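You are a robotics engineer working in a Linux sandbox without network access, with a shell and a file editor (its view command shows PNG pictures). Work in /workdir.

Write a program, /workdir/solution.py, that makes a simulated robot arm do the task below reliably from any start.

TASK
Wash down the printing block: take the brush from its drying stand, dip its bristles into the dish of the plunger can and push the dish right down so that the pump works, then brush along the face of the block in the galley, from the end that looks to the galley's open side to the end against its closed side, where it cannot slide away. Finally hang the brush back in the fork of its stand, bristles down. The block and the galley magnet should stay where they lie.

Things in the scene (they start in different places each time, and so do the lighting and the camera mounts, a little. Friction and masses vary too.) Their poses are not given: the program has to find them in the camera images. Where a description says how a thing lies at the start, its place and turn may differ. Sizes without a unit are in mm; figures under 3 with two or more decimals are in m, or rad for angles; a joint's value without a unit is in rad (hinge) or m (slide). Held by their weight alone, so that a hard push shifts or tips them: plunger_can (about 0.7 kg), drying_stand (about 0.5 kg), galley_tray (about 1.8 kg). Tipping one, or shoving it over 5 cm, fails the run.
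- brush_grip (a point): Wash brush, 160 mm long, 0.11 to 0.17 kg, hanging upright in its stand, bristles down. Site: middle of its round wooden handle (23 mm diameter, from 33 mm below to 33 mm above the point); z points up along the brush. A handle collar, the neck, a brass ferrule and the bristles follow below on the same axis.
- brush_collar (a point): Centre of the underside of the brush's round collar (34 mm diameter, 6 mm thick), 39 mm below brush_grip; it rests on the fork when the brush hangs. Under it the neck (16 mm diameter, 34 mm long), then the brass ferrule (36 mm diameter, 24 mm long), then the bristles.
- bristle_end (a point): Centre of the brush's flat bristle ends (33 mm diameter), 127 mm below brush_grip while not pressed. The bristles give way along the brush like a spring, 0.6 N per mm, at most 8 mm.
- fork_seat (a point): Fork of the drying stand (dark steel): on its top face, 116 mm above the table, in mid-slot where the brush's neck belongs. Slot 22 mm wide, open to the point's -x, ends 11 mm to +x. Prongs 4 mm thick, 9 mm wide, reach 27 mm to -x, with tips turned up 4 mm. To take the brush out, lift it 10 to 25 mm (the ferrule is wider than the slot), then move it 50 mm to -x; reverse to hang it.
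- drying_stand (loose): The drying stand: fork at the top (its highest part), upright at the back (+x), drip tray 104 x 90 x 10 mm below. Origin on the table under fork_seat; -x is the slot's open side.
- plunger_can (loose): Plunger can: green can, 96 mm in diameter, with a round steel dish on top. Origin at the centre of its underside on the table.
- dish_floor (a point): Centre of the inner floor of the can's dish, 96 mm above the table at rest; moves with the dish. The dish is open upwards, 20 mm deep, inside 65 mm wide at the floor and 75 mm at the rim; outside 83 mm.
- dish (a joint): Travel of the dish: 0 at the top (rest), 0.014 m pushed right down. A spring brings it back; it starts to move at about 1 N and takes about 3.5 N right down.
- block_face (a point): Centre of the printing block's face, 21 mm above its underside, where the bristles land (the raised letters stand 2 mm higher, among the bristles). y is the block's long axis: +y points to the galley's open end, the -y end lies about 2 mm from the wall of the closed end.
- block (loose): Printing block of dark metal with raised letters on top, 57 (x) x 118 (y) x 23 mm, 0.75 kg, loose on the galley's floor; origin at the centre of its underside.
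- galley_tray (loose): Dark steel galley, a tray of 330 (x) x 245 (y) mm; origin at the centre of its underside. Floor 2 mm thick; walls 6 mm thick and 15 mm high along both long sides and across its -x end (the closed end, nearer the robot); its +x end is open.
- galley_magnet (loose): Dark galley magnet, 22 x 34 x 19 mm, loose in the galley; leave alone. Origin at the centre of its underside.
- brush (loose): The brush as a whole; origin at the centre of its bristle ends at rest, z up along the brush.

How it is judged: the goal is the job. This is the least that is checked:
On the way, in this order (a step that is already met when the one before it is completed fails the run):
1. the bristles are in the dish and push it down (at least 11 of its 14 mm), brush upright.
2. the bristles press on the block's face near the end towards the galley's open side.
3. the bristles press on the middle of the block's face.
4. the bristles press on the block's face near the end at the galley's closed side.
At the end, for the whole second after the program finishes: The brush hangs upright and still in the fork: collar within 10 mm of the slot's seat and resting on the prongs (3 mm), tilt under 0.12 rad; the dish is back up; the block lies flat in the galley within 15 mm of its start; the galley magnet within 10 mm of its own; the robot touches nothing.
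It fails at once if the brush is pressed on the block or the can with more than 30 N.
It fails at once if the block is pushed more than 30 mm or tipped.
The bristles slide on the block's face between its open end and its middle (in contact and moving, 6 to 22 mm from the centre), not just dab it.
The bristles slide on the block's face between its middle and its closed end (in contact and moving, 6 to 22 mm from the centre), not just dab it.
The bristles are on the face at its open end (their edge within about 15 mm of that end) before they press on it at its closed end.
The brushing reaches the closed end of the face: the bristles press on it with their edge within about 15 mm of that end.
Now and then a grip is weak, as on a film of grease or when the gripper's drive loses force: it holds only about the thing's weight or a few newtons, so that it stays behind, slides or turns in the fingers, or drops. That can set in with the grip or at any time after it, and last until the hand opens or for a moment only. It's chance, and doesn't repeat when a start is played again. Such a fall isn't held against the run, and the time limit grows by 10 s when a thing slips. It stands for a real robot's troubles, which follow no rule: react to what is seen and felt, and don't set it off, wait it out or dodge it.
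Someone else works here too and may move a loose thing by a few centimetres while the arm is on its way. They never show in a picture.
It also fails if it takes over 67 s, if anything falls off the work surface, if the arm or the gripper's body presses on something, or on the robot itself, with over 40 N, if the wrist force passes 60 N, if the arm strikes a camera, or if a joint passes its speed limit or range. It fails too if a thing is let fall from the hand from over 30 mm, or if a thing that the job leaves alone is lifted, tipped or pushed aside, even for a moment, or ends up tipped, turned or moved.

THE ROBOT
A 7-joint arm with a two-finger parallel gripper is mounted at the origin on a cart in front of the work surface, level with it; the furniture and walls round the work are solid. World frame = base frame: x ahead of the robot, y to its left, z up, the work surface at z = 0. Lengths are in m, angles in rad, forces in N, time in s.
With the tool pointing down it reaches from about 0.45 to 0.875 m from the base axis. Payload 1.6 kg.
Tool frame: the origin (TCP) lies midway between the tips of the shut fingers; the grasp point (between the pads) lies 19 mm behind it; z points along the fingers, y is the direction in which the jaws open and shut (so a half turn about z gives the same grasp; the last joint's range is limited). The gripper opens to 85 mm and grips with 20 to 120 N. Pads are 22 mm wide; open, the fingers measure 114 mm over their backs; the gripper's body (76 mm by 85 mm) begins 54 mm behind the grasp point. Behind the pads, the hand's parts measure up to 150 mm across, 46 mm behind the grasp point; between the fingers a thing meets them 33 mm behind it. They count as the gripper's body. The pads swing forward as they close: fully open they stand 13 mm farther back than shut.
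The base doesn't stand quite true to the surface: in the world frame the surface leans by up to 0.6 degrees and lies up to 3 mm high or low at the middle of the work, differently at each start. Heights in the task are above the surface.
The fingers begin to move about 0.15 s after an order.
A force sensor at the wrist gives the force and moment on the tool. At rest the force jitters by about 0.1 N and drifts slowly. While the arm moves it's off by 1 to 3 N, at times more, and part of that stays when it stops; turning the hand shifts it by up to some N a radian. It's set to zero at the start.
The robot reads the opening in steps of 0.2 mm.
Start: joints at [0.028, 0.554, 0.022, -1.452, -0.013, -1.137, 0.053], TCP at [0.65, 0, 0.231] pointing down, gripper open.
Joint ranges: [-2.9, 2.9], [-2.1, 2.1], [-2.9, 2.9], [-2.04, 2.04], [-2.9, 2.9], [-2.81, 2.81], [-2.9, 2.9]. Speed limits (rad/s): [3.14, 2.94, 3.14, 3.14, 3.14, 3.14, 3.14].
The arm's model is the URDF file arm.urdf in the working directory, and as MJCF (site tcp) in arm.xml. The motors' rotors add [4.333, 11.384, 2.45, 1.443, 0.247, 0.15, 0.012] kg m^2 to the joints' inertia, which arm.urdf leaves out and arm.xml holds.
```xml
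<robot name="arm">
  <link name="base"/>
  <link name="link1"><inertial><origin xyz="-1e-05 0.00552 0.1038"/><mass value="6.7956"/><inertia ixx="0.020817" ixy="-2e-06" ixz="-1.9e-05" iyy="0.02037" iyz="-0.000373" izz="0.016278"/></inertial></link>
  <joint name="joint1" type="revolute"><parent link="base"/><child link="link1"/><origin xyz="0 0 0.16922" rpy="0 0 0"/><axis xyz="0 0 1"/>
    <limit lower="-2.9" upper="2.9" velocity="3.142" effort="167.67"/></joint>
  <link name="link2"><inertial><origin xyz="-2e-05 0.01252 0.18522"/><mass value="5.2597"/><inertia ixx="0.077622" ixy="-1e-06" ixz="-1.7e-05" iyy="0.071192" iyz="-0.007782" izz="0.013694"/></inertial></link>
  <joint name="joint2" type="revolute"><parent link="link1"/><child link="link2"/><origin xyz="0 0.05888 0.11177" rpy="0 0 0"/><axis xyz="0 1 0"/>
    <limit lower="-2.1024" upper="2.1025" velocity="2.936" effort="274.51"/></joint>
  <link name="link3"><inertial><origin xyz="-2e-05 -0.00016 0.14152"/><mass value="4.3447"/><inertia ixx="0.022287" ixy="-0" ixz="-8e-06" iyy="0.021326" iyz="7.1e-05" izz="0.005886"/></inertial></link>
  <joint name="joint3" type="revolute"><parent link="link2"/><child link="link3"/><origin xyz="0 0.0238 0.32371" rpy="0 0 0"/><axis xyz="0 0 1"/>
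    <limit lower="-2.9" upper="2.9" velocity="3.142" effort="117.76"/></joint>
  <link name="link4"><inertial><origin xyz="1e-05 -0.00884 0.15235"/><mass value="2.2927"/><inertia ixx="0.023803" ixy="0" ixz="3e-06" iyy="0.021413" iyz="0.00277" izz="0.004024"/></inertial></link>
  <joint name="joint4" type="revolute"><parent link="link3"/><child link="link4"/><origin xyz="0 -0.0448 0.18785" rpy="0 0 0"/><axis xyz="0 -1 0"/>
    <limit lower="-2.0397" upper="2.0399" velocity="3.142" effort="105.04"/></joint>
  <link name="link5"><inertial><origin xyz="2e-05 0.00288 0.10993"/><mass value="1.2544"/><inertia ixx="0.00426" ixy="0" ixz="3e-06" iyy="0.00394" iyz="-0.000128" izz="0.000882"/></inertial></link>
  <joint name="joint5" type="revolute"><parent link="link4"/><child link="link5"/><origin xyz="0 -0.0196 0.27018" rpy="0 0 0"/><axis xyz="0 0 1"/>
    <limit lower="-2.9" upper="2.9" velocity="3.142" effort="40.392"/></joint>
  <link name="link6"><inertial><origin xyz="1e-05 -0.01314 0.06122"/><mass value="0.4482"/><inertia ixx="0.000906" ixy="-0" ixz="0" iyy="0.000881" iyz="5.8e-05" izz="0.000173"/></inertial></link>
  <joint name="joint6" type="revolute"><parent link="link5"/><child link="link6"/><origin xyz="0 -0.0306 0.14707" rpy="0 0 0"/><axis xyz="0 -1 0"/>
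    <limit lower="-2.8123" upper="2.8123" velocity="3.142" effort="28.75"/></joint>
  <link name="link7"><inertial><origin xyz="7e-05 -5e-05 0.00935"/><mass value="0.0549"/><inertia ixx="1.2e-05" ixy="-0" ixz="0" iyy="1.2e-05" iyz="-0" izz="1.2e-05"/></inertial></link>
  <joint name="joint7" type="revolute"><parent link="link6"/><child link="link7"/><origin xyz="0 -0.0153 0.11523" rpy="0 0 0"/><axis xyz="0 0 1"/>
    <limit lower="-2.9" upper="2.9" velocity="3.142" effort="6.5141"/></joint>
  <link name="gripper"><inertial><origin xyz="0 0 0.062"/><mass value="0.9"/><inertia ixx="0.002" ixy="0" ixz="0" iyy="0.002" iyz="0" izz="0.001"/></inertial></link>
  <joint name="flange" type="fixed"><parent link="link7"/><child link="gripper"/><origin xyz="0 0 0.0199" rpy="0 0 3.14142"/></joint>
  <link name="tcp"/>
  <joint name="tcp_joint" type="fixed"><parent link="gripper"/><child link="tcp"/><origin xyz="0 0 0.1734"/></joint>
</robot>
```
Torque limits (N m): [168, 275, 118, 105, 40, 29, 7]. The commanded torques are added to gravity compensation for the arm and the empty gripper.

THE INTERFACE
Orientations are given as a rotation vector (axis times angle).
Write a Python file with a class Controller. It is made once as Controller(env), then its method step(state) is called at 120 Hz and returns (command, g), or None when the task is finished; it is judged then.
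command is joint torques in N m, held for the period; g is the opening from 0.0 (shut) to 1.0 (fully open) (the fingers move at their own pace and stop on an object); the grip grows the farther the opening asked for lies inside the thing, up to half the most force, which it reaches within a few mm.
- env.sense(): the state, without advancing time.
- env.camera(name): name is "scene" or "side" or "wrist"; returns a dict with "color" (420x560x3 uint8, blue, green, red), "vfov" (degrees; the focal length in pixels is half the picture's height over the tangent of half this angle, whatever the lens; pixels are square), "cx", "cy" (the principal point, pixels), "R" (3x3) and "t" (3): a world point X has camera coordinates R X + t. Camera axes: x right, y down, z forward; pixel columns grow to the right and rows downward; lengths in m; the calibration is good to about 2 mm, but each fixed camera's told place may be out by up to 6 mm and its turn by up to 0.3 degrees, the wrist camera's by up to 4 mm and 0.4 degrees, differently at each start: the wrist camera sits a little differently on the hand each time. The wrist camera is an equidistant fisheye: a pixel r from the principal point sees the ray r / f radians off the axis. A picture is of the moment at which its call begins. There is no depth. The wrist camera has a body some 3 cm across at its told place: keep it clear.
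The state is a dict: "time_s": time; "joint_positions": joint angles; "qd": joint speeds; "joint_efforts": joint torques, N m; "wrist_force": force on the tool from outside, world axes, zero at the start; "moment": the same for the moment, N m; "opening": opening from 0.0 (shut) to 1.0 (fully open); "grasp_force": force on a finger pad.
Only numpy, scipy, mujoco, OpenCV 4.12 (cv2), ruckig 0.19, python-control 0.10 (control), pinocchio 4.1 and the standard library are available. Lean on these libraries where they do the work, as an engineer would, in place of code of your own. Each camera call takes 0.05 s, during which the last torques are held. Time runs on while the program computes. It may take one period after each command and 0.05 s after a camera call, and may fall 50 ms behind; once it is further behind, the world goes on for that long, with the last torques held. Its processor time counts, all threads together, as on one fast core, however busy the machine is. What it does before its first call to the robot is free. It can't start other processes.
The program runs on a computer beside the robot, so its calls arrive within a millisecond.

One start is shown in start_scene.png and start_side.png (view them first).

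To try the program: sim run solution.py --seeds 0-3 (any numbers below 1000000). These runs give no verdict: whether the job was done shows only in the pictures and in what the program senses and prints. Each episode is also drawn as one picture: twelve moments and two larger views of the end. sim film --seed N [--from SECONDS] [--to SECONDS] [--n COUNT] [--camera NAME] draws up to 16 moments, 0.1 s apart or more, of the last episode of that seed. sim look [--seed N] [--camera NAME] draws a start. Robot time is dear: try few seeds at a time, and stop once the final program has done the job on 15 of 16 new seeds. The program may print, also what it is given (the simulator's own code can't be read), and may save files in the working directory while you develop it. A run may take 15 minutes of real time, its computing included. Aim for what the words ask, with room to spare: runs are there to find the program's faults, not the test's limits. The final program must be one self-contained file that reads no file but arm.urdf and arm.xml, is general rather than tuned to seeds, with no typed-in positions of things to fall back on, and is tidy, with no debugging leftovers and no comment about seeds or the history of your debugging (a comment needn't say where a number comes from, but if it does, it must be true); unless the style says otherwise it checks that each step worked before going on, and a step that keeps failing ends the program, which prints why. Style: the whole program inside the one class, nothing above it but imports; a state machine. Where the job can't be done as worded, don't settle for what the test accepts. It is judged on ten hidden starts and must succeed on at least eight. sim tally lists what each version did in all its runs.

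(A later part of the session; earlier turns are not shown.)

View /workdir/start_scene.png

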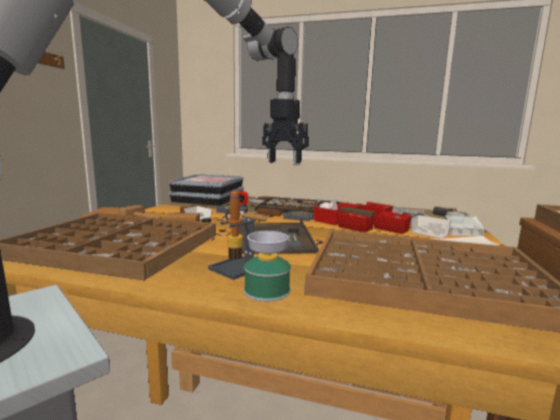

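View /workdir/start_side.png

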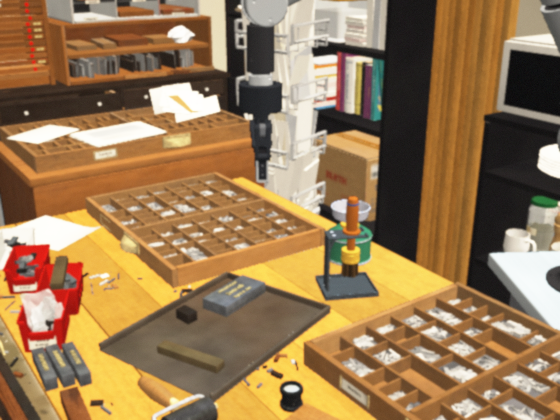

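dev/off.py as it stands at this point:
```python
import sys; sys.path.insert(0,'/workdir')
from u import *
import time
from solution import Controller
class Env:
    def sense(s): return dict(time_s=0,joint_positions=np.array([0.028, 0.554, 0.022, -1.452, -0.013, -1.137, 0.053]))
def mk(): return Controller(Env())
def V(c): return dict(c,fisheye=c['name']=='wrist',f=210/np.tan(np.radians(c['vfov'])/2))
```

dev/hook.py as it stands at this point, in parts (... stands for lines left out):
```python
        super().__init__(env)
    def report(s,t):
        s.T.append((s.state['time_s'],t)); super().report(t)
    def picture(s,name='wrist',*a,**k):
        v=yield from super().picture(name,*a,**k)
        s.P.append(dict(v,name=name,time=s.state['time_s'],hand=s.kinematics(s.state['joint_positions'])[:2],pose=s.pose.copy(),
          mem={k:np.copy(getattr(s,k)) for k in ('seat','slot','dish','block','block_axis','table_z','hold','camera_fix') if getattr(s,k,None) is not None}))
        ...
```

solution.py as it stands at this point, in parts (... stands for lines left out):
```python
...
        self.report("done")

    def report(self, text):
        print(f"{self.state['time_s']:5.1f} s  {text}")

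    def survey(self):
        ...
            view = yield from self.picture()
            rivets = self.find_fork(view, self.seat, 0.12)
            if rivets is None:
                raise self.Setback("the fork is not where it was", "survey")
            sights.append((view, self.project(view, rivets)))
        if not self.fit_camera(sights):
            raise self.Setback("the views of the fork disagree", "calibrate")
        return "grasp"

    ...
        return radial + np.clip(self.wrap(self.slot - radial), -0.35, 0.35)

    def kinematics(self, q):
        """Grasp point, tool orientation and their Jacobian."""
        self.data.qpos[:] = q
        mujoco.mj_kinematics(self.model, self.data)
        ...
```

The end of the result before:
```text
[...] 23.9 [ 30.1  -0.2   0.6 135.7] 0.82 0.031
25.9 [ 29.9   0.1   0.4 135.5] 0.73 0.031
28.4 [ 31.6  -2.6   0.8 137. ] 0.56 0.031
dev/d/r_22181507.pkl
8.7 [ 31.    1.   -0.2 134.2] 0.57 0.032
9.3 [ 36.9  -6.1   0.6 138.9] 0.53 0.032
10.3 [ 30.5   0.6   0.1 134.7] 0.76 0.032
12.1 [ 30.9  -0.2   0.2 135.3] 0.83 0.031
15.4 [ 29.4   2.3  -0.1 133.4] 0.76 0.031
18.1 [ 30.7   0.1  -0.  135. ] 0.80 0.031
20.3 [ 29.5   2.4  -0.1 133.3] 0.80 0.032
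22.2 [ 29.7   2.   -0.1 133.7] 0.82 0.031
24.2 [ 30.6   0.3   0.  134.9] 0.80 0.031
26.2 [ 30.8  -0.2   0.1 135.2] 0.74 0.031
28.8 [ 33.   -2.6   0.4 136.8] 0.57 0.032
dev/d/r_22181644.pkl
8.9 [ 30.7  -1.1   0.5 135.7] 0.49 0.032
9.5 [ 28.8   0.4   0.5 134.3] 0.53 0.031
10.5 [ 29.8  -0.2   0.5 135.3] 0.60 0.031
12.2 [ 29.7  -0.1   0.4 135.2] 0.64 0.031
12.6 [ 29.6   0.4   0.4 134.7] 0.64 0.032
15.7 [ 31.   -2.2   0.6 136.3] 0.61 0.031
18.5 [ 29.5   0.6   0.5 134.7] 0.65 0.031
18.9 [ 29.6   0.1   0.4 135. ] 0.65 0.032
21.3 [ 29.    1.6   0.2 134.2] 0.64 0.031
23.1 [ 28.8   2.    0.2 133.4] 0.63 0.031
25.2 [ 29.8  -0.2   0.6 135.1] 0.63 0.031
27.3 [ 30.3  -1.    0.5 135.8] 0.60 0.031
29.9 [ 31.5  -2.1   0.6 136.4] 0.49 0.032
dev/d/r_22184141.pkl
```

```bash
cd /workdir && cp solution.py dev/v1.py && cat > solution.py <<'E'
import cv2
import mujoco
import numpy as np
import ruckig
from scipy.optimize import least_squares
from scipy.spatial.transform import Rotation


class Controller:
    """Washes down the printing block with the brush and hangs the brush up again.

    A state machine: each state is a generator that yields once per control period and
    returns the next state's name, or raises Setback when its check fails.

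        survey > calibrate > grasp > unhook > dip > stroke > hang > inspect > done
        after a drop:  recover > reseat > whatever is left to do

    A hand pose is (x, y, z of the grasp point, azimuth, lean); the jaw axis stays level.
    The hand leans, wrist outwards, because the fork may be too near to reach from above.
    The hold is (lean at which the brush is upright, forward and sideways offset of its
    axis from the grasp point, distance from the grasp point down to the bristle ends).
    """

    # Arm and hand
    DT = 1 / 120
    UP = np.array([0.0, 0.0, 1.0])
    DOWN = np.diag([1.0, -1.0, -1.0])
    JOINT_FRICTION = np.array([3.0, 3.4, 1.4, 1.4, 0.6, 0.32, 0.24])
    JOINT_SPEED = 2.4
    BANDWIDTH = 30.0
    PAD_BACK = 0.019
    FULL_OPENING = 0.085
    HALF_OPEN = 0.6
    LEAN = np.radians(30)
    FIRM_GRIP = 35.0
    BUMP_FORCE = 10.0

    # Heights above the table
    FORK_Z = 0.116
    DISH_Z = 0.096
    FACE_Z = 0.023
    TRAVEL_Z = 0.15
    LOOKOUT_Z = 0.29

    # The two white rivets on the fork's plate, relative to the seat
    RIVET_BACK = 0.0375
    RIVET_GAP = 0.0172
    RIVET_RISE = 0.001

    # Distances along the brush from its bristle ends
    COLLAR = 0.088
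    HANDLE = 0.127
    GRIP = 0.134
    BAND = 0.148

    # The job
    FORK_LIFT = 0.017
    FORK_CLEAR = 0.055
    PUMP_TRAVEL = 0.014
    PUMP_FORCE = 6.0
    STROKE_REACH = 0.041
    STROKE_FORCE = 2.6
    MAX_SETBACKS = 4

    class Setback(Exception):
        """A step did not work; the arguments are the reason and the state to go on with."""

    def __init__(self, env):
        cv2.setNumThreads(1)
        self.env = env
        self.random = np.random.default_rng(0)
        self.probes = self.brush_probes()
        self.model = mujoco.MjModel.from_xml_path("arm.xml")
        self.model.opt.gravity[:] = 0
        self.model.opt.disableflags |= mujoco.mjtDisableBit.mjDSBL_LIMIT
        self.data = mujoco.MjData(self.model)
        self.joint_limit = self.model.jnt_range[:, 1] - 0.02
        self.generator = ruckig.Ruckig(5, self.DT)
        self.plan = ruckig.InputParameter(5)
        self.planned = ruckig.OutputParameter(5)
        self.plan.max_acceleration = [1.0] * 3 + [4.0] * 2
        self.plan.max_jerk = [8.0] * 3 + [30.0] * 2
        self.plan.synchronization = ruckig.Synchronization.Phase

        self.state = env.sense()
        self.q_home = np.array(self.state["joint_positions"])
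        self.q_ref, self.qd_ref, self.integral = self.q_home.copy(), np.zeros(7), np.zeros(7)
        self.pose = self.measured_pose()
        self.plan.current_position = self.pose
        self.aim(self.pose)
        self.opening = 1.0
        self.forces = np.zeros((12, 3))

        self.camera_fix, self.table_z = np.zeros(6), 0.0
        self.seat = self.slot = self.dish = self.block = self.block_axis = None
        self.hold, self.slipped, self.empty_force = None, False, 0.0
        self.dipped = self.stroked = False
        self.phase = "survey"
        self.machine = self.run()

    # ------------------------------------------------------------------ state machine

    def step(self, state):
        self.state = state
        self.forces = np.vstack([self.forces[1:], state["wrist_force"]])
        try:
            next(self.machine)
        except StopIteration:
            return None
        return self.servo(), self.opening

    def run(self):
        setbacks = {}
        while self.phase != "done":
            self.report(self.phase)
            try:
                self.phase = yield from getattr(self, self.phase)()
            except self.Setback as setback:
                reason, following = setback.args
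                self.report(f"{self.phase}: {reason}")
                self.aim(self.pose)
                while not self.arrived:
                    yield
                setbacks[self.phase] = setbacks.get(self.phase, 0) + 1
                if setbacks[self.phase] > self.MAX_SETBACKS:
                    self.report(f"giving up, {self.phase} keeps failing: {reason}")
                    return
                self.phase = following
        self.report("done")

    def report(self, text):
        print(f"{self.state['time_s']:5.1f} s  {text}")

    def next_job(self):
        return "dip" if not self.dipped else "stroke" if not self.stroked else "hang"

    def survey(self):
        """Finds the block, the dish and the fork, looking round the near part of the reach."""
        yield from self.rise()
        self.seat = self.slot = self.dish = None
        if self.block is None:
            self.find_block((yield from self.picture()), self.pose, 0.3)
        for reach, bearing in ((0.47, 0.0), (0.5, -0.3), (0.5, 0.3), (0.62, 0.0)):
            yield from self.move(np.r_[reach * self.heading(bearing)[:2], self.LOOKOUT_Z, bearing, 0.15])
            view = yield from self.picture()
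            if self.seat is None:
                self.find_fork(view, self.pose, 0.28)
            if self.dish is None:
                self.find_dish(view, self.pose, 0.28)
            if self.block is None:
                self.find_block(view, self.pose, 0.3)
            missing = [name for name in ("seat", "dish", "block") if getattr(self, name) is None]
            if not missing:
                return "calibrate"
        raise self.Setback("cannot see the " + " or the ".join(missing), "survey")

    def calibrate(self):
        """Views the rivets from three sides to learn the camera's mounting error and the table's height."""
        sights = []
        radial = self.bearing(self.seat)
        above = self.seat + 0.015 * self.heading(radial)
        for swing, height, lean in ((0.9, 0.15, 0.35), (-0.9, 0.15, 0.35), (0.0, 0.125, self.LEAN)):
            yield from self.move(np.r_[above + height * self.UP, radial + swing, lean])
            view = yield from self.picture()
            if not self.find_fork(view, self.seat, 0.12):
                raise self.Setback("the fork is not where it was", "survey")
            sights.append((view, self.project(view, self.rivets(self.seat, self.slot))))
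        if not self.fit_camera(sights):
            raise self.Setback("the views of the fork disagree", "calibrate")
        return "grasp"

    def grasp(self):
        """Takes hold of the hanging brush."""
        yield from self.release(1.0)
        yield from self.rise(0.24)
        lean = next((lean for lean in self.LEAN + np.array([0.0, 0.12, 0.24])
                     if self.fork_azimuth(lean) is not None), None)
        if lean is None:
            raise self.Setback("the fork is out of reach", "survey")
        view = yield from self.close_in(
            self.find_fork, "seat", lambda: np.r_[self.seat + 0.125 * self.UP, self.fork_azimuth(lean) or 0.0, lean])
        tip = self.find_hanging_brush(view)
        if tip is None:
            raise self.Setback("the brush is not in the fork", "recover")
        yield from self.move(self.at(tip + self.GRIP * self.UP), speed=0.15)
        seat = self.seat
        view = yield from self.picture()
        if not self.find_fork(view, seat, 0.1) or np.linalg.norm(self.seat - seat) > 0.004:
            raise self.Setback("the stand has moved", "grasp")
        yield from self.close_hand(lean)
        return "unhook"

    def unhook(self):
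        """Lifts the brush off the prongs, makes sure that it came along, and draws it out of the slot."""
        start = self.pose
        band = self.band_pixel((yield from self.picture()))
        yield from self.move(self.at(start[:3] + self.FORK_LIFT * self.UP), speed=0.06)
        lifted = self.band_pixel((yield from self.picture()))
        weight = self.empty_force - self.forces[:, 2].mean()
        self.report(f"DBG band {band} {lifted} weight {weight:.2f}")
        if self.slipped or band is None or lifted is None or np.linalg.norm(lifted - band) > 5:
            yield from self.feel(start, 4.0, 0.03)
            raise self.Setback("the brush slips in the fingers", "grasp")
        if (yield from self.feel(self.at(self.pose[:3] - self.FORK_CLEAR * self.heading(self.slot)), 6.0, 0.1)):
            yield from self.feel(np.r_[start[:2], self.pose[2:]], 6.0, 0.06)
            yield from self.feel(start, 4.0, 0.03)
            raise self.Setback("the brush catches in the fork", "grasp")
        return self.next_job()

    def dip(self):
        """Pushes the dish down to its stop with the bristles."""
        yield from self.rise()
        yield from self.close_in(self.find_dish, "dish", lambda: self.carrying(
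            self.dish + (self.TRAVEL_Z - self.DISH_Z) * self.UP, self.bearing(self.dish)))
        if (yield from self.feel(self.carrying(self.dish + 0.008 * self.UP), 5.0, 0.08)):
            raise self.Setback("the bristles missed the dish", "dip")
        if self.slipped:
            yield from self.regrip(self.dish)
        stopped = yield from self.feel(self.carrying(self.dish - 0.036 * self.UP), self.PUMP_FORCE, 0.018)
        yield from self.wait(0.2)
        self.check_hold((yield from self.picture()))
        depth = self.dish[2] - self.tip()[2]
        self.report(f"DBG depth {depth:.4f}")
        self.dipped = stopped and not self.slipped and depth > self.PUMP_TRAVEL
        yield from self.lift_off(self.dish)
        if not self.dipped:
            raise self.Setback("the pump stroke was not sound", "dip")
        return self.next_job()

    def stroke(self):
        """Brushes along the block's face from its open end to its closed end."""
        def end(side, height=0.0):
            return self.block + side * self.STROKE_REACH * self.heading(self.block_axis) + height * self.UP

        def over_open_end(height):
            # The jaws close along the stroke, so that the drag cannot turn the brush between the pads.
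            return self.carrying(end(1, height), self.block_axis - np.pi / 2)

        yield from self.rise()
        yield from self.move(over_open_end(self.TRAVEL_Z - self.FACE_Z))
        self.check_hold((yield from self.picture()))
        yield from self.close_in(self.find_block, "block", lambda: over_open_end(0.04))
        yield from self.feel(self.carrying(end(1, 0.009)), 5.0, 0.08)
        if self.slipped:
            yield from self.regrip(end(1))
        yield from self.wait(0.2)
        free = self.forces[:, 2].mean()
        if not (yield from self.feel(self.carrying(end(1, -0.016)), self.STROKE_FORCE, 0.012)):
            yield from self.lift_off(end(1))
            raise self.Setback("the bristles did not meet the face", "stroke")
        self.report(f"DBG face {self.tip()[2] - self.block[2]:.4f}")
        self.aim(self.at(self.pose[:3] + end(-1) - end(1)), 0.04)
        pressure = []
        while not self.arrived:
            yield from self.tick()
            pressure.append(self.forces[:, 2].mean() - free)
            if np.linalg.norm(self.forces.mean(0)) > self.BUMP_FORCE + 4:
                raise self.Setback("the brush ran into something", "stroke")
        planned, closed_end = self.block, end(-1)
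        view = yield from self.picture()
        self.check_hold(view)
        self.find_block(view, self.block, 0.12)
        self.report(f"DBG pressure {np.percentile(pressure, [0, 10, 50, 100])} {self.block - planned} {self.score:.2f}")
        self.stroked = (np.percentile(pressure, 10) > 0.8 and not self.slipped
                        and np.linalg.norm(self.block - planned) < 0.008)
        yield from self.lift_off(closed_end)
        if not self.stroked:
            raise self.Setback("the stroke was not sound", "stroke")
        return self.next_job()

    def hang(self):
        """Slides the neck into the slot, lowers the collar onto the prongs and lets go."""
        def before_seat(back, lift):
            tip = self.seat - back * self.heading(self.slot) + (lift - self.COLLAR) * self.UP
            return self.carrying(tip, self.fork_azimuth(self.hold[0]))

        high = self.TRAVEL_Z - self.FORK_Z + self.COLLAR
        yield from self.rise()
        yield from self.close_in(self.find_fork, "seat", lambda: before_seat(0.0, high))
        yield from self.move(before_seat(self.FORK_CLEAR, high))
        yield from self.move(before_seat(self.FORK_CLEAR, self.FORK_LIFT), speed=0.2)
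        self.check_hold((yield from self.picture()))
        blocked = yield from self.feel(before_seat(0.04, self.FORK_LIFT), 4.0, 0.06)
        seat = self.seat
        self.find_fork((yield from self.picture()), seat, 0.1)
        blocked = blocked or np.linalg.norm(self.seat - seat) > 0.006
        for back in (0.036, 0.0):
            blocked = blocked or (yield from self.feel(before_seat(back, self.FORK_LIFT), 4.0, 0.05))
        if blocked:
            retreat = self.FORK_CLEAR + (self.tip() - self.seat) @ self.heading(self.slot)
            yield from self.move(self.at(self.pose[:3] - max(retreat, 0.0) * self.heading(self.slot)), speed=0.08)
            raise self.Setback("the way into the slot is blocked", "hang")
        landed = yield from self.feel(before_seat(0.0, 0.006), 4.0, 0.04)
        if not (landed or (yield from self.feel(before_seat(0.0, -0.012), 1.5, 0.012))):
            self.report("the collar's landing was not felt")
        self.report(f"DBG landed {self.tip() + self.COLLAR * self.UP - self.seat}")
        yield from self.release(1.0)
        return "inspect"

    def inspect(self):
        """Withdraws the hand and looks whether the brush hangs in the seat."""
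        yield from self.rise(0.24)
        view = yield from self.picture()
        self.find_fork(view, self.seat, 0.12)
        tip = self.find_hanging_brush(view)
        if tip is None:
            raise self.Setback("the brush is not in the fork", "recover")
        if np.linalg.norm((tip - self.seat)[:2]) > 0.007:
            raise self.Setback("the brush hangs off the seat", "grasp")
        return "done"

    def recover(self):
        """Finds the loose brush, however it lies or stands, and picks it up."""
        yield from self.release(1.0)
        last = self.pose[:3]
        yield from self.rise(self.LOOKOUT_Z)
        for centre in (last, (self.dish + self.block) / 2, self.seat):
            radial, views = self.bearing(centre), []
            middle = np.clip(np.hypot(*centre[:2]), 0.47, 0.72) * self.heading(radial)
            for side in (-1, 1):
                spot = middle + 0.05 * side * self.heading(radial + np.pi / 2)
                yield from self.move(np.r_[spot[:2], self.LOOKOUT_Z, radial, 0.1])
                views.append((yield from self.picture()))
            found = self.find_loose_brush(views)
            if found is not None:
                break
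        else:
            raise self.Setback("cannot see the brush", "recover")
        self.find_dish(views[-1], self.dish, 0.1)
        self.find_fork(views[-1], self.seat, 0.1)
        handle, axis = found
        collar = handle - (self.HANDLE - self.COLLAR) * axis
        if axis[2] > 0.95 and np.linalg.norm(collar - self.seat) < 0.02:
            return "grasp"

        pose, _ = self.plan_pickup(handle, axis)
        yield from self.move(np.r_[pose[:2], self.LOOKOUT_Z, pose[3], self.pose[4]])
        yield from self.move(np.r_[pose[:2], pose[2] + 0.07, pose[3:]])
        views.append((yield from self.picture()))
        found = self.refine_loose_brush(views[-2:], np.r_[handle, axis][None])
        if found is None:
            raise self.Setback("the brush has moved", "recover")
        pose, upright_lean = self.plan_pickup(*found)
        self.opening = self.HALF_OPEN
        yield from self.move(np.r_[pose[:2], self.pose[2], pose[3:]])
        if (yield from self.feel(pose, 6.0, 0.06)):
            yield from self.move(self.at(self.pose[:3] + 0.005 * self.UP), guard=np.inf)
        yield from self.close_hand(upright_lean)
        return "reseat"

    def reseat(self):
        """Turns the picked-up brush upright, stands it in the dish and takes the working hold."""
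        yield from self.rise(self.LOOKOUT_Z + 0.02)
        self.check_hold((yield from self.picture()))
        above = self.carrying(self.dish + 0.08 * self.UP, self.bearing(self.dish))
        yield from self.move(np.r_[above[:3], self.pose[3], 0.0])
        yield from self.move(np.r_[above[:4], 0.0])
        yield from self.move(above)
        self.check_hold((yield from self.picture()))
        yield from self.move(self.carrying(self.dish + 0.03 * self.UP))
        yield from self.regrip(self.dish)
        return self.next_job()

    # ------------------------------------------------------------------ handling the brush

    def close_hand(self, upright_lean):
        self.empty_force = self.forces[:, 2].mean()
        gap = self.state["opening"]
        self.opening = 0.0
        yield from self.wait(0.3 + 0.45 * gap)
        width = self.state["opening"] * self.FULL_OPENING
        if not 0.017 < width < 0.029:
            raise self.Setback(f"the fingers shut to {1000 * width:.0f} mm, not on the handle", "recover")
        self.hold, self.slipped = np.array([upright_lean, 0.0, 0.0, self.GRIP]), False

    def release(self, opening):
        self.hold = None
        if self.opening != opening:
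            self.opening = opening
            yield from self.wait(0.7)

    def check_hold(self, view):
        """Measures the brush in the hand, and adopts the new hold if it has slid or turned."""
        pose, match = self.measured_pose(), self.brush_matcher([view])
        scale = np.array([0.5, 0.008, 0.001, 0.028])

        def score(holds, gap):
            handles, axes = self.held_brush(pose, holds)
            return match(handles, axes, gap) - 0.03 * np.linalg.norm((holds - self.hold) / scale, axis=1)

        near = self.hold + self.random.uniform(-0.1, 0.1, (100, 4)) * scale
        wide = self.hold + self.random.uniform(-1, 1, (600, 4)) * scale
        hold, value = self.climb(score, np.vstack([near, wide]), np.array([0.03, 0.002, 0.0005, 0.002]))
        change = np.abs(hold - self.hold)
        self.report(f"DBG hold {(hold * [57.3, 1e3, 1e3, 1e3]).round(1)} {value:.2f}")
        if value > 0.42 and (change[0] > 0.06 or change[3] > 0.004 or change[1] > 0.006):
            self.report(f"the brush has slid {1000 * change[3]:.0f} mm and turned {change[0]:.2f} rad in the hand")
            self.hold, self.slipped = hold, True

    def held_brush(self, pose, holds):
        """Handle centres and axes of the brush for a hand pose and an array of holds."""
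        tilt, side = pose[4] - holds[:, :1], self.heading(pose[3] + np.pi / 2)
        axes = np.sin(tilt) * self.heading(pose[3]) + np.cos(tilt) * self.UP
        offsets = holds[:, 1:2] * np.cross(side, axes) + holds[:, 2:3] * side
        return pose[:3] + offsets + (self.HANDLE - holds[:, 3:]) * axes, axes

    def tip(self):
        handles, axes = self.held_brush(self.pose, self.hold[None])
        return handles[0] - self.HANDLE * axes[0]

    def carrying(self, tip, azimuth=None):
        """The hand pose that holds the brush upright with its bristle ends at tip."""
        lean, forward, sideways, length = self.hold
        point = tip + length * self.UP
        if azimuth is not None:
            azimuth = self.reachable_azimuth([point], azimuth, lean)
        if azimuth is None:
            azimuth = self.pose[3]
        offset = forward * self.heading(azimuth) + sideways * self.heading(azimuth + np.pi / 2)
        return np.r_[point - offset, azimuth, lean]

    def lift_off(self, support):
        """Raises the bristles just clear of their support; a brush that slips is gripped afresh there."""
        for _ in range(3):
            if self.slipped:
                yield from self.regrip(support)
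            yield from self.move(self.carrying(support + 0.008 * self.UP), speed=0.1, guard=np.inf)
            self.check_hold((yield from self.picture()))
            if not self.slipped:
                return
        raise self.Setback("the brush keeps slipping", self.phase)

    def regrip(self, support):
        """Stands the brush on its bristles, opens the hand and takes the working hold again."""
        self.report("gripping afresh")
        yield from self.feel(self.carrying(support - 0.002 * self.UP), 5.0, 0.04)
        handle = self.tip() + self.HANDLE * self.UP
        yield from self.release(self.HALF_OPEN)
        yield from self.move(np.r_[handle + (self.GRIP - self.HANDLE) * self.UP, self.pose[3], self.LEAN])
        found = self.refine_loose_brush([(yield from self.picture())], np.r_[handle, self.UP][None])
        if found is None or found[1][2] < 0.95 or np.linalg.norm(found[0] - handle) > 0.02:
            raise self.Setback("the brush did not stay standing", "recover")
        yield from self.move(self.at(found[0] + (self.GRIP - self.HANDLE) * self.UP))
        yield from self.close_hand(self.LEAN)

    def plan_pickup(self, handle, axis):
        """A reachable hand pose on the loose brush's handle, and the lean that will turn it upright."""
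        point = handle + (self.GRIP - self.HANDLE) * axis
        point[2] += 0.007 * (1 - abs(axis[2]))
        point[2] = max(point[2], self.table_z + 0.025)
        radial, options = self.bearing(point), []
        for azimuth in radial + np.arange(-2.8, 2.81, 0.05):
            askew = abs(axis @ self.heading(azimuth + np.pi / 2))
            tilt = np.arctan2(-axis @ self.heading(azimuth), axis[2])
            for lean in np.radians(np.arange(-30, 41, 10)):
                if askew < 0.35 and 0.3 < lean + tilt < 2.0:
                    pose = np.r_[point, azimuth, lean]
                    cost = (6 * askew + abs(lean + tilt - self.LEAN) + 0.1 * abs(azimuth - radial)
                            + 100 * self.crowding(pose))
                    options.append((cost, pose, lean + tilt))
        for _, pose, upright_lean in sorted(options, key=lambda option: option[0]):
            if self.reachable(pose) and self.reachable(pose + np.r_[0.07 * self.UP, 0, 0]):
                return pose, upright_lean
        raise self.Setback("the brush is out of reach", "recover")

    def crowding(self, pose):
        """How far the hand at a pose would reach into the can or the stand."""
        outline = np.array([(0, 0.04, 0), (0, -0.04, 0), (0, 0.065, -0.05), (0, -0.065, -0.05),
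                            (0.04, 0, -0.06), (-0.04, 0, -0.06), (0.08, 0.014, -0.12), (0, 0, -0.15)])
        points = pose[:3] + outline @ self.orientation(pose).T
        points = points[points[:, 2] < self.table_z + self.FORK_Z + 0.015]
        stand = self.seat + 0.015 * self.heading(self.slot)
        return sum(np.clip(radius - np.linalg.norm((points - centre)[:, :2], axis=1), 0, None).sum()
                   for centre, radius in ((self.dish, 0.055), (stand, 0.045)))

    # ------------------------------------------------------------------ moves

    def tick(self):
        """One control period, watching the grip."""
        yield
        if self.hold is not None:
            if self.state["opening"] * self.FULL_OPENING < 0.012:
                self.hold = None
                raise self.Setback("the brush has left the hand", "recover")
            if self.state["grasp_force"] < self.FIRM_GRIP and not self.slipped:
                self.report("the grip has weakened")
                self.slipped = True

    def wait(self, seconds):
        until = self.state["time_s"] + seconds
        while self.state["time_s"] < until:
            yield from self.tick()

    def at(self, point):
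        return np.r_[point, self.pose[3:]]

    def aim(self, pose, speed=0.3):
        self.plan.target_position = pose
        self.plan.max_velocity = [speed] * 3 + [1.5, 1.0]
        self.arrived = False

    def feel(self, pose, force, speed):
        """Moves towards a pose until something resists with the given force; tells whether it did."""
        if force < self.BUMP_FORCE:
            yield from self.wait(0.12)
        rest = self.forces[-8:].mean(0)
        self.aim(pose, speed)
        while not self.arrived:
            yield from self.tick()
            if np.linalg.norm(self.forces[-4:].mean(0) - rest) > force:
                self.aim(self.pose, speed)
                while not self.arrived:
                    yield from self.tick()
                return True
        return False

    def move(self, pose, speed=0.3, guard=BUMP_FORCE):
        """A move that should meet nothing; if it does, the hand backs off and the step starts again."""
        start, loaded = self.pose, np.linalg.norm(self.forces[-8:].mean(0))
        if (yield from self.feel(pose, guard + loaded, speed)):
            way = np.linalg.norm((start - self.pose)[:3]) + 1e-6
            yield from self.feel(self.pose + (start - self.pose) * min(1.0, 0.025 / way), np.inf, 0.1)
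            raise self.Setback("bumped into something", "grasp" if self.phase == "unhook" else self.phase)

    def rise(self, height=None):
        """Straight up to a height, by default the one at which the bristles clear everything."""
        if height is None:
            height = self.TRAVEL_Z + self.hold[3] if self.hold is not None else 0.24
        if self.pose[2] < self.table_z + height - 0.003:
            yield from self.move(self.at(np.r_[self.pose[:2], self.table_z + height]))

    def close_in(self, find, name, goal):
        """Goes to goal() and looks again, until the named thing is seen where it was expected."""
        peeks = [(-0.035, 0.0), (0.035, 0.03), (0.0, -0.05)]
        yield from self.move(goal())
        for _ in range(7):
            view = yield from self.picture()
            if self.hold is not None:
                self.check_hold(view)
            if find(view, getattr(self, name), 0.14):
                self.report(f"DBG {name} {getattr(self, name).round(4)}")
                target = goal()
                settled = np.linalg.norm((target - self.pose)[:3]) < 0.008
                yield from self.move(target)
                if settled:
                    return view
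            elif peeks:
                forward, sideways = peeks.pop(0)
                shift = forward * self.heading(self.pose[3]) + sideways * self.heading(self.pose[3] + np.pi / 2)
                yield from self.move(goal() + np.r_[shift + 0.02 * self.UP, 0, 0])
            else:
                break
        raise self.Setback(f"cannot see the {name} at rest", self.phase)

    # ------------------------------------------------------------------ arm

    def kinematics(self, q):
        """Grasp point, tool orientation and their Jacobian."""
        self.data.qpos[:] = q
        mujoco.mj_kinematics(self.model, self.data)
        mujoco.mj_comPos(self.model, self.data)
        turn = self.data.site_xmat[0].reshape(3, 3).copy()
        point = self.data.site_xpos[0] - self.PAD_BACK * turn[:, 2]
        jacobian = np.zeros((6, 7))
        mujoco.mj_jac(self.model, self.data, jacobian[:3], jacobian[3:], point, self.model.site_bodyid[0])
        return point, turn, jacobian

    def measured_pose(self):
        point, turn, _ = self.kinematics(self.state["joint_positions"])
        azimuth = self.bearing(-turn[:, 1]) - np.pi / 2
        return np.r_[point, azimuth, np.arctan2(-turn[:, 2] @ self.heading(azimuth), -turn[2, 2])]

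    def orientation(self, pose):
        return Rotation.from_euler("ZY", pose[3:]).as_matrix() @ self.DOWN

    def solve_arm(self, pose, q, rounds):
        """Inverse kinematics with the third joint held; gives the joints and the last error."""
        goal = self.orientation(pose)
        for _ in range(rounds):
            point, turn, jacobian = self.kinematics(q)
            error = np.r_[pose[:3] - point, cv2.Rodrigues(goal @ turn.T)[0].ravel(), self.q_home[2] - q[2]]
            rows = np.vstack([jacobian, np.eye(7)[2]])
            change = np.linalg.solve(rows.T @ rows + 1e-5 * np.eye(7), rows.T @ error)
            q = q + change * min(1.0, 0.4 / (np.abs(change).max() + 1e-12))
        return q, np.linalg.norm(error)

    def reachable(self, pose):
        """Whether a pose is clear of the joint limits, the straight elbow and the straight wrist."""
        guess = self.q_home.copy()
        guess[0] = self.bearing(pose)
        guess[6] = guess[0] - pose[3]
        q, error = self.solve_arm(pose, guess, 12)
        return error < 1e-3 and np.all(np.abs(q) < self.joint_limit - 0.015) and q[3] < -0.65 and -2.4 < q[5] < -0.3

    def reachable_azimuth(self, points, wanted, lean):
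        for swing in sorted(np.arange(-1.8, 1.81, 0.15), key=abs):
            if all(self.reachable(np.r_[point, wanted + swing, lean]) for point in points):
                return wanted + swing
        return None

    def fork_azimuth(self, lean):
        """An azimuth near the slot's own that reaches both the seat and the slot's mouth."""
        radial = self.bearing(self.seat)
        held = self.seat + (self.GRIP - self.COLLAR) * self.UP
        drawn = held + self.FORK_LIFT * self.UP - self.FORK_CLEAR * self.heading(self.slot)
        return self.reachable_azimuth([held, drawn], radial + np.clip(self.wrap(self.slot - radial), -0.5, 0.5), lean)

    def servo(self):
        """Advances the trajectory by one period and gives the computed torques that track it."""
        self.arrived = self.generator.update(self.plan, self.planned) == ruckig.Result.Finished
        self.planned.pass_to_input(self.plan)
        self.pose = np.array(self.planned.new_position)
        q, _ = self.solve_arm(self.pose, self.q_ref + self.qd_ref * self.DT, 2)
        qd = (np.clip(q, -self.joint_limit, self.joint_limit) - self.q_ref) / self.DT
        qd /= max(1.0, np.abs(qd).max() / self.JOINT_SPEED)
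        error = self.q_ref - self.state["joint_positions"]
        rate_error = (qd + self.qd_ref) / 2 - self.state["qd"]
        self.integral = np.clip(self.integral + error * self.DT, -0.004, 0.004)
        feedback = self.BANDWIDTH ** 2 * (error + 5 * self.integral) + 1.6 * self.BANDWIDTH * rate_error
        self.data.qpos[:] = self.state["joint_positions"]
        self.data.qvel[:] = qd
        self.data.qacc[:] = np.clip((qd - self.qd_ref) / self.DT, -15, 15) + feedback
        mujoco.mj_inverse(self.model, self.data)
        self.q_ref, self.qd_ref = self.q_ref + qd * self.DT, qd
        return self.data.qfrc_inverse + self.JOINT_FRICTION * np.tanh(qd / 0.01)

    # ------------------------------------------------------------------ wrist camera

    def picture(self):
        yield from self.wait(0.1)
        view = dict(self.env.camera("wrist"))
        view["f"] = view["color"].shape[0] / 2 / np.tan(np.radians(view["vfov"]) / 2)
        return self.corrected(view, self.camera_fix)

    @staticmethod
    def corrected(view, fix):
        turn = Rotation.from_rotvec(fix[3:]).as_matrix()
        return dict(view, R=turn @ view["R"], t=turn @ view["t"] + fix[:3])

    @staticmethod
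    def project(view, points):
        local = points @ view["R"].T + view["t"]
        off_axis = np.hypot(local[..., 0], local[..., 1]) + 1e-9
        scale = view["f"] * np.arctan2(off_axis, local[..., 2]) / off_axis
        return scale[..., None] * local[..., :2] + (view["cx"], view["cy"])

    @staticmethod
    def sight_line(view, pixel):
        offset = (pixel - (view["cx"], view["cy"])) / view["f"]
        angle = np.linalg.norm(offset)
        return -view["t"] @ view["R"], np.r_[offset * np.sinc(angle / np.pi), np.cos(angle)] @ view["R"]

    def overhead(self, view, centre, half, pitch, angle=0.0):
        """The level plane through centre as seen from straight above, and a map from its pixels to the world."""
        count = round(half / pitch)
        axes = pitch * np.array([self.heading(angle), self.heading(angle + np.pi / 2)])

        def to_world(pixels):
            return centre + (np.asarray(pixels, float) - count) @ axes

        steps = np.arange(2 * count + 1)
        source = self.project(view, to_world(np.dstack(np.meshgrid(steps, steps)))).astype(np.float32)
        return cv2.remap(view["color"], source, None, cv2.INTER_LINEAR), to_world

    def fit_camera(self, sights):
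        """Fits the camera's mounting error together with the fork's pose to the rivets' pixels."""
        def residuals(x):
            rivets = self.rivets(x[6:9], x[9])
            misses = [self.project(self.corrected(view, x[:6]), rivets) - pixels for view, pixels in sights]
            return np.r_[np.ravel(misses) / 0.3, x[:3] / 0.002, x[3:6] / 0.0035, (x[8] - self.FORK_Z) / 0.0025]

        fit = least_squares(residuals, np.r_[np.zeros(6), self.seat, self.slot], method="lm", x_scale=0.01)
        self.report(f"DBG cal {fit.x.round(4).tolist()} {np.abs(fit.fun).max():.1f}")
        if np.abs(fit.fun).max() > 4:
            return False
        self.camera_fix = self.camera_fix + fit.x[:6]
        self.seat, self.slot, self.table_z = fit.x[6:9], fit.x[9], fit.x[8] - self.FORK_Z
        self.dish[2], self.block[2] = self.table_z + self.DISH_Z, self.table_z + self.FACE_Z
        return True

    # ------------------------------------------------------------------ finding fork, dish and block

    def rivets(self, seat, slot):
        middle = seat + self.RIVET_BACK * self.heading(slot) + self.RIVET_RISE * self.UP
        return middle + np.outer((0.5, -0.5), self.RIVET_GAP * self.heading(slot + np.pi / 2))

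    def find_fork(self, view, near, half):
        """Updates seat and slot from the pair of white rivets on the fork's plain grey plate."""
        level = self.table_z + self.FORK_Z + self.RIVET_RISE
        image, to_world = self.overhead(view, np.r_[near[:2], level], half, 0.001)
        ground = cv2.morphologyEx(image, cv2.MORPH_OPEN, np.ones((11, 11), np.uint8))
        spots = cv2.subtract(cv2.subtract(image.min(2), ground.min(2)), 35)
        _, _, stats, centres = cv2.connectedComponentsWithStats((spots > 10).astype(np.uint8))
        rivets = []
        for (x, y, w, h, area), centre in zip(stats[1:], centres[1:].astype(int)):
            around = ground[centre[1], centre[0]]
            if 20 < area < 75 and abs(w - h) <= 3 and area > 0.6 * w * h and np.ptp(around) < 0.45 * around.max():
                x, y = max(x - 1, 0), max(y - 1, 0)
                moments = cv2.moments(spots[y:y + h + 2, x:x + w + 2])
                rivets.append(to_world((x + moments["m10"] / moments["m00"], y + moments["m01"] / moments["m00"])))
        best, best_score = None, 0.0
        for left in rivets:
            for right in rivets:
                if abs(np.linalg.norm(left - right) - self.RIVET_GAP) > 0.002:
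                    continue
                middle, slot = (left + right) / 2, self.wrap(self.bearing(left - right) - np.pi / 2)
                patch = self.overhead(view, middle, 0.04, 0.002, slot)[0].astype(float)
                plate = patch[13:28, np.r_[14:17, 24:26]].reshape(-1, 3)
                if plate.std(0).max() > 0.25 * plate.mean():
                    continue
                if self.slot is None:
                    # The wooden collar tells which side of the rivets the slot is on.
                    collar, behind = patch[17:24, 6:10], patch[17:24, 24:26]
                    score = np.mean(collar[..., 2] - collar[..., 0] > np.mean(behind[..., 2] - behind[..., 0]) + 50) - 0.5
                    score *= np.cos(slot - self.bearing(middle)) > -0.3
                else:
                    score = np.cos(slot - self.slot)
                if score > best_score:
                    best, best_score = (middle, slot), score
        if best is None:
            return False
        middle, self.slot = best
        self.seat = middle - self.RIVET_BACK * self.heading(self.slot) - self.RIVET_RISE * self.UP
        return True

    def find_dish(self, view, near, half):
        """Updates dish from the holes in its floor: one in the middle, six at 11 mm and twelve at 22 mm."""
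        image, to_world = self.overhead(view, np.r_[near[:2], self.table_z + self.DISH_Z], half, 0.001)
        ground = cv2.morphologyEx(image, cv2.MORPH_CLOSE, np.ones((7, 7), np.uint8)).astype(np.float32)
        steel = (ground[..., 0] > 0.7 * ground[..., 2]) & (ground[..., 0] > 100)
        dark = steel & (image[..., 1] < 0.65 * ground[..., 1])
        _, _, stats, centres = cv2.connectedComponentsWithStats(dark.astype(np.uint8))
        holes = centres[(stats[:, 4] >= 3) & (stats[:, 2:4].max(1) <= 6)] @ (1, 1j)
        pattern = np.r_[0, 11 * np.exp(1j * np.pi / 3 * np.arange(6)), 22 * np.exp(1j * np.pi / 6 * np.arange(12))]
        gaps = holes[None] - holes[:, None]
        neighbours = np.abs(np.abs(gaps) - 11.2) < 1.2
        best, best_count = None, 8
        for i, j in zip(*np.nonzero(neighbours & (neighbours.sum(1) >= 2))):
            for offset in (0, 11, 22):
                spots = holes[i] + gaps[i, j] / abs(gaps[i, j]) * (pattern + offset)
                misses = holes[np.abs(gaps[i]) < 50] - spots[:, None]
                misses = misses[np.abs(misses) < 1.6]
                if len(misses) > best_count:
                    best, best_count = spots[0] + misses.mean(), len(misses)
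        if best is None:
            return False
        self.dish = to_world((best.real, best.imag))
        return True

    def find_block(self, view, near, half):
        """Updates block and block_axis: yellow letters on grey lead to the face, its outline gives the pose."""
        kernel = np.ones((7, 7), np.uint8)
        image, to_world = self.overhead(view, np.r_[near[:2], self.table_z + self.FACE_Z], half, 0.0015)
        ground = cv2.morphologyEx(image, cv2.MORPH_OPEN, kernel).astype(np.float32)
        raised = image - ground
        letters = ((raised[..., 2] > 45) & (raised[..., 0] < 0.65 * raised[..., 2])
                   & (ground[..., 0] > 0.8 * ground[..., 2]) & (ground[..., 0] > 55))
        _, density, _, peak = cv2.minMaxLoc(cv2.blur(letters.astype(np.float32), (35, 35)))
        self.score = 0
        if density < 0.04:
            return False
        spots = np.argwhere(letters)[:, ::-1]
        centre = to_world(spots[np.linalg.norm(spots - peak, axis=1) < 32].mean(0))
        blue = self.overhead(view, centre, 0.1, 0.001)[0][..., 0]
        blue = cv2.morphologyEx(blue, cv2.MORPH_OPEN, kernel).astype(np.float32)

        def outline(angle):
            turned = cv2.warpAffine(blue, cv2.getRotationMatrix2D((100, 100), np.degrees(angle), 1), blue.shape)
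            total, shifts = 0.0, []
            for plane, length, width in ((turned, 118, 57), (turned.T, 57, 118)):
                band = plane[100 - width * 2 // 5:100 + width * 2 // 5]
                edge = np.tanh((band[:, 3:] - band[:, :-3]) / 40).mean(0)
                first = round(98.5 - length / 2) + np.arange(-25, 26)
                fits = edge[first] - edge[first + length]
                total += fits.max()
                shifts.append(0.001 * (first[fits.argmax()] + 1.5 + length / 2 - 100))
            return total, angle, shifts

        _, angle, _ = max(map(outline, np.radians(np.arange(0, 180, 4))))
        score, angle, shifts = max(map(outline, angle + np.radians(np.arange(-3, 3.1, 0.5))))
        self.score = score
        if score < 1.5:
            return False
        self.block = centre + shifts[0] * self.heading(angle) + shifts[1] * self.heading(angle + np.pi / 2)
        if self.block_axis is None:
            # Beyond the closed end lies the bright table, beyond the open end the dark galley.
            beyond = self.overhead(view, self.block, 0.1, 0.002, angle)[0][42:59, :, 2]
            backwards = beyond[:, -13:-4].mean() > beyond[:, 4:13].mean()
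        else:
            backwards = np.cos(angle - self.block_axis) < 0
        self.block_axis = self.wrap(angle + np.pi * backwards)
        return True

    # ------------------------------------------------------------------ finding the brush

    @staticmethod
    def brush_probes():
        """Points on the brush (x towards the camera, z along it): outlines with their normals, and colour patches."""
        def arcs(rings, count):
            return [(r * np.cos(a), r * np.sin(a), z) for z, r in rings for a in np.linspace(-0.85, 0.85, count)]

        profile = ((8, 16.5), (20, 16.5), (34, 18), (42, 18), (50, 18), (59, 8), (66, 8), (73, 8), (90, 17), (92, 17),
                   (100, 11), (108, 11.3), (116, 11.5), (124, 11.5), (132, 11.5), (140, 11.3), (153, 10.8))
        sides = [(0, sign * r, z) for z, r in profile for sign in (-1, 1)]
        rims = arcs(((0, 15.5), (29.5, 18), (54, 18), (54, 8), (88, 17), (94, 17), (146.5, 11.5), (149.5, 11.5)), 5)
        normals = [(0, 1, 0)] * len(sides) + [(0, 0, 1)] * len(rims)
        wood = arcs(((64, 8), (72, 8), (102, 11), (112, 11), (122, 11), (132, 11), (141, 11), (154, 11)), 3)
        band = arcs(((148, 11.5),), 5)
        brass = arcs(((34, 18), (42, 18), (50, 18)), 3)
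        bristles = arcs(((8, 16), (22, 16)), 3)
        counts = np.array([len(wood), len(band), len(brass), len(bristles)])
        return (np.array(sides + rims) / 1000, np.array(normals) / 1000, np.array(wood + band + brass + bristles) / 1000,
                np.repeat(np.arange(4), counts), np.repeat((0.4, 0.2, 0.2, 0.2) / counts, counts))

    @staticmethod
    def brush_colours(view):
        """Each pixel's likeness, 0 to 1, to the handle's wood, its blue band, the brass and the bristles."""
        b, g, r = cv2.split(cv2.GaussianBlur(view["color"], (3, 3), 0).astype(np.float32))
        hue = (r - g) / (np.abs(r - b) + 1)
        vivid = np.clip(5 * (r - b) / (r + 10) - 1.5, 0, 1)
        overexposed = np.clip((r - 240) / 15, 0, 1)
        return cv2.merge([vivid * np.clip(10 * (hue - 0.47 + 0.12 * overexposed), 0, 1) * (hue < 0.8),
                          np.clip(3 * (b - r) / (b + 20) - 0.2, 0, 1) * (b > g),
                          vivid * np.clip(10 * (0.42 - hue), 0, 1),
                          np.clip((110 - r) / 50, 0, 1)])

    def brush_matcher(self, views):
        """A function that scores brush poses, 0 to 1, by the outlines and colours they meet in the views."""
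        outline, normals, patches, kinds, weights = self.probes
        layers = [(view, view["color"].astype(np.float32), self.brush_colours(view)) for view in views]
        count = len(outline)

        def match(handles, axes, gap):
            probes = np.vstack([outline - gap * normals, outline + gap * normals, patches]) - self.HANDLE * self.UP
            total = 0.0
            for view, image, colours in layers:
                side = np.cross(axes, -view["t"] @ view["R"] - handles)
                side /= np.linalg.norm(side, axis=1, keepdims=True)
                points = handles[:, None] + probes @ np.stack([np.cross(side, axes), side, axes], 1)
                pixels = self.project(view, points).astype(np.float32)
                seen = cv2.remap(image, pixels[:, :2 * count], None, cv2.INTER_LINEAR, borderMode=cv2.BORDER_REPLICATE)
                inner, outer = seen[:, :count], seen[:, count:]
                contrast = np.abs(inner - outer).sum(2) / (inner + outer + 40).sum(2)
                alike = cv2.remap(colours, pixels[:, 2 * count:], None, cv2.INTER_LINEAR)
                total += np.tanh(contrast / 0.2).mean(1) + alike[:, np.arange(len(kinds)), kinds] @ weights
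            return total / (2 * len(layers))

        return match

    def climb(self, score, pool, spread, rounds=14):
        """Evolves a pool of guesses while the outline probes narrow from 2.5 to 0.6 mm; gives the best and its score."""
        for gap in np.geomspace(2.5, 0.6, rounds):
            values = score(pool, gap)
            elite = pool[np.argsort(-values)[:16]]
            a, b, c = self.random.integers(len(elite), size=(3, 120))
            noise = self.random.normal(size=(120, len(spread))) * spread * (gap / 2.5) ** 2
            pool = np.vstack([elite, elite[a // 2] + 0.7 * (elite[b] - elite[c]) + noise])
        return elite[0], values.max()

    def band_pixels(self, view):
        """Centres of the blue spots that lie amid handle wood, the likeliest first."""
        colours = self.brush_colours(view)
        likeness = colours[..., 1] * cv2.blur(colours[..., 0], (13, 13))
        count, labels, _, centres = cv2.connectedComponentsWithStats((likeness > 0.08).astype(np.uint8))
        mass = np.bincount(labels.ravel(), likeness.ravel(), count)[1:]
        return centres[1:][np.argsort(-mass)]

    def band_pixel(self, view):
        return next(iter(self.band_pixels(view)), None)

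    def find_hanging_brush(self, view):
        """The bristle ends of a brush that hangs upright in the fork, or None."""
        match = self.brush_matcher([view])
        nominal = self.seat + (self.HANDLE - self.COLLAR) * self.UP

        def score(shifts, gap):
            return match(nominal + shifts @ np.eye(3)[:2], np.tile(self.UP, (len(shifts), 1)), gap)

        shift, value = self.climb(score, self.random.uniform(-0.02, 0.02, (300, 2)), np.full(2, 0.002), 8)
        self.report(f"DBG hanging {shift.round(4)} {value:.2f}")
        return nominal + np.r_[shift, -self.HANDLE] if value > 0.33 else None

    def find_loose_brush(self, views):
        """Handle centre and axis of the brush, tried at all heights and turns about each blue spot, or None."""
        guesses = []
        for view in views:
            for pixel in self.band_pixels(view)[:3]:
                eye, ray = self.sight_line(view, pixel)
                lying = self.random.random(900) < 0.6
                heights = np.where(lying, self.random.uniform(0.015, 0.06, 900), self.random.uniform(0.03, 0.26, 900))
                rises = np.where(lying, self.random.uniform(-0.2, 0.3, 900), self.random.uniform(0.0, 1.0, 900))
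                turns = self.random.uniform(-np.pi, np.pi, 900)
                axes = np.c_[np.sqrt(1 - rises ** 2)[:, None] * np.c_[np.cos(turns), np.sin(turns)], rises]
                bands = eye + np.outer((self.table_z + heights + 0.008 - eye[2]) / ray[2], ray) + 0.009 * ray
                guesses.append(np.c_[bands - (self.BAND - self.HANDLE) * axes, axes])
        return self.refine_loose_brush(views, np.vstack(guesses)) if guesses else None

    def refine_loose_brush(self, views, guesses):
        match = self.brush_matcher(views)
        spread = np.r_[np.full(3, 0.004), np.full(3, 0.06)]

        def score(poses, gap):
            return match(poses[:, :3], poses[:, 3:] / np.linalg.norm(poses[:, 3:], axis=1, keepdims=True), gap)

        if len(guesses) == 1:
            guesses = guesses + self.random.normal(size=(400, 6)) * spread
        best, value = self.climb(score, guesses, spread, 20)
        self.report(f"DBG loose {best.round(3)} {value:.2f}")
        return (best[:3], best[3:] / np.linalg.norm(best[3:])) if value > 0.42 else None

    # ------------------------------------------------------------------ plane geometry

    @staticmethod
    def heading(angle):
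        return np.array([np.cos(angle), np.sin(angle), 0.0])

    @staticmethod
    def bearing(vector):
        return np.arctan2(vector[1], vector[0])

    @staticmethod
    def wrap(angle):
        return (angle + np.pi) % (2 * np.pi) - np.pi
E
python - <<'E'
s=open('/workdir/dev/hook.py').read()
s=s.replace("def picture(s,name='wrist',*a,**k):\n        v=yield from super().picture(name,*a,**k)","def picture(s,name='wrist'):\n        v=yield from super().picture()")
s=s[:s.index("        if EXTRA")]+s[s.index("        return v"):]
open('/workdir/dev/hook.py','w').write(s)
E
cat > dev/t3.py <<'E'
from off import *
for fn in sorted(glob.glob('dev/d/r_*')):
    P,L,T=pickle.load(open(fn,'rb')); P=[p for p in P if p['name']=='wrist']
    C=mk(); print(fn,C.pose,C.find_fork(P[1],P[1]['pose'],.28),C.seat,C.slot,C.find_dish(P[1],P[1]['pose'],.28),C.dish)
    if len(P)<18: continue
    for p in (P[5],P[-1]):
        C.seat=p['mem']['seat']; C.find_hanging_brush(p)
    p=[p for p in P if 'hold' in p['mem']][3]; C.find_hanging_brush(p)
    t=time.time();C.find_loose_brush(P[1:3]);print(time.time()-t, [C.band_pixel(p) for p in P if 'hold' in p['mem']][:3],C.fork_azimuth(.52))
E
OMP_NUM_THREADS=1 python dev/t3.py
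```

```text
dev/d/r_22173096.pkl [ 0.6496 -0.0004  0.2499 -0.0006  0.0013] True [ 0.4203 -0.0004  0.116 ] -0.48080677461580823 True [ 0.4373 -0.1598  0.096 ]
  0.0 s  DBG hanging [ 0.0004 -0.0009] 0.47
  0.0 s  DBG hanging [ 0.0013 -0.0011] 0.47
  0.0 s  DBG hanging [-0.0234  0.0114] 0.26
  0.0 s  DBG loose [ 0.426 -0.002  0.166  0.016 -0.017  1.   ] 0.50
0.247666597366333 [array([245.5124, 308.4378]), array([245.495 , 308.3317]), array([245.3861, 308.297 ])] -0.48080677461580934
dev/d/r_22181326.pkl [ 0.6496 -0.0004  0.2499 -0.0006  0.0013] True [ 0.4461 -0.1872  0.116 ] -0.47667676173987195 True [ 0.4605 -0.0527  0.096 ]
  0.0 s  DBG hanging [ 0.0015 -0.0005] 0.45
  0.0 s  DBG hanging [ 0.0011 -0.0006] 0.46
  0.0 s  DBG hanging [ 0.0222 -0.0429] 0.19
  0.0 s  DBG loose [ 0.45  -0.185  0.142 -1.373 -1.648 -1.142] 0.36
0.22089862823486328 [array([242.1411, 297.7808]), array([242.1021, 297.7598]), array([242.0661, 297.7748])] -0.4766767617398729
dev/d/r_22181422.pkl [ 0.6496 -0.0004  0.2499 -0.0006  0.0013] True [ 0.5367 -0.0851  0.116 ] -0.19074376690705108 True [0.4307 0.0246 0.096 ]
  0.0 s  DBG hanging [ 0.0011 -0.0006] 0.47
  0.0 s  DBG hanging [ 0.0011 -0.0004] 0.46
  0.0 s  DBG hanging [-0.0056 -0.0337] 0.17
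  0.0 s  DBG loose [ 0.54  -0.083  0.105  0.698 -1.026  0.55 ] 0.37
0.2705056667327881 [array([243.6524, 304.2707]), array([243.6408, 304.1437]), array([243.72  , 304.1629])] -0.19074376690705214
dev/d/r_22181507.pkl [ 0.6496 -0.0004  0.2499 -0.0006  0.0013] True [ 0.5449 -0.0796  0.116 ] 0.026237770851815334 True [0.4325 0.0542 0.096 ]
  0.0 s  DBG hanging [ 0.0009 -0.0001] 0.47
  0.0 s  DBG hanging [0.0009 0.0003] 0.47
  0.0 s  DBG hanging [-0.013  -0.0368] 0.25
  0.0 s  DBG loose [ 0.551 -0.089  0.14  -0.936  2.277 -0.549] 0.34
0.2250223159790039 [array([241.8737, 302.0884]), array([242.0354, 301.9519]), array([241.9923, 301.9719])] 0.026237770851814224
dev/d/r_22181644.pkl [ 0.6496 -0.0004  0.2499 -0.0006  0.0013] True [ 0.5223 -0.0656  0.116 ] 0.1597619780694819 True [0.426  0.0384 0.096 ]
  0.0 s  DBG hanging [0.0014 0.0004] 0.38
  0.0 s  DBG hanging [0.0011 0.0005] 0.38
  0.0 s  DBG hanging [ 0.0118 -0.0427] 0.17
  0.0 s  DBG loose [ 0.462  0.214  0.12  -1.098 -0.104 -0.092] 0.35
0.27771615982055664 [array([234.8788, 304.562 ]), array([234.9148, 304.5467]), array([235.0027, 304.5659])] 0.1597619780694808
dev/d/r_22184141.pkl [ 0.6496 -0.0004  0.2499 -0.0006  0.0013] True [ 0.4371 -0.1358  0.116 ] -0.02835101213681046 True [0.4509 0.0348 0.096 ]
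```

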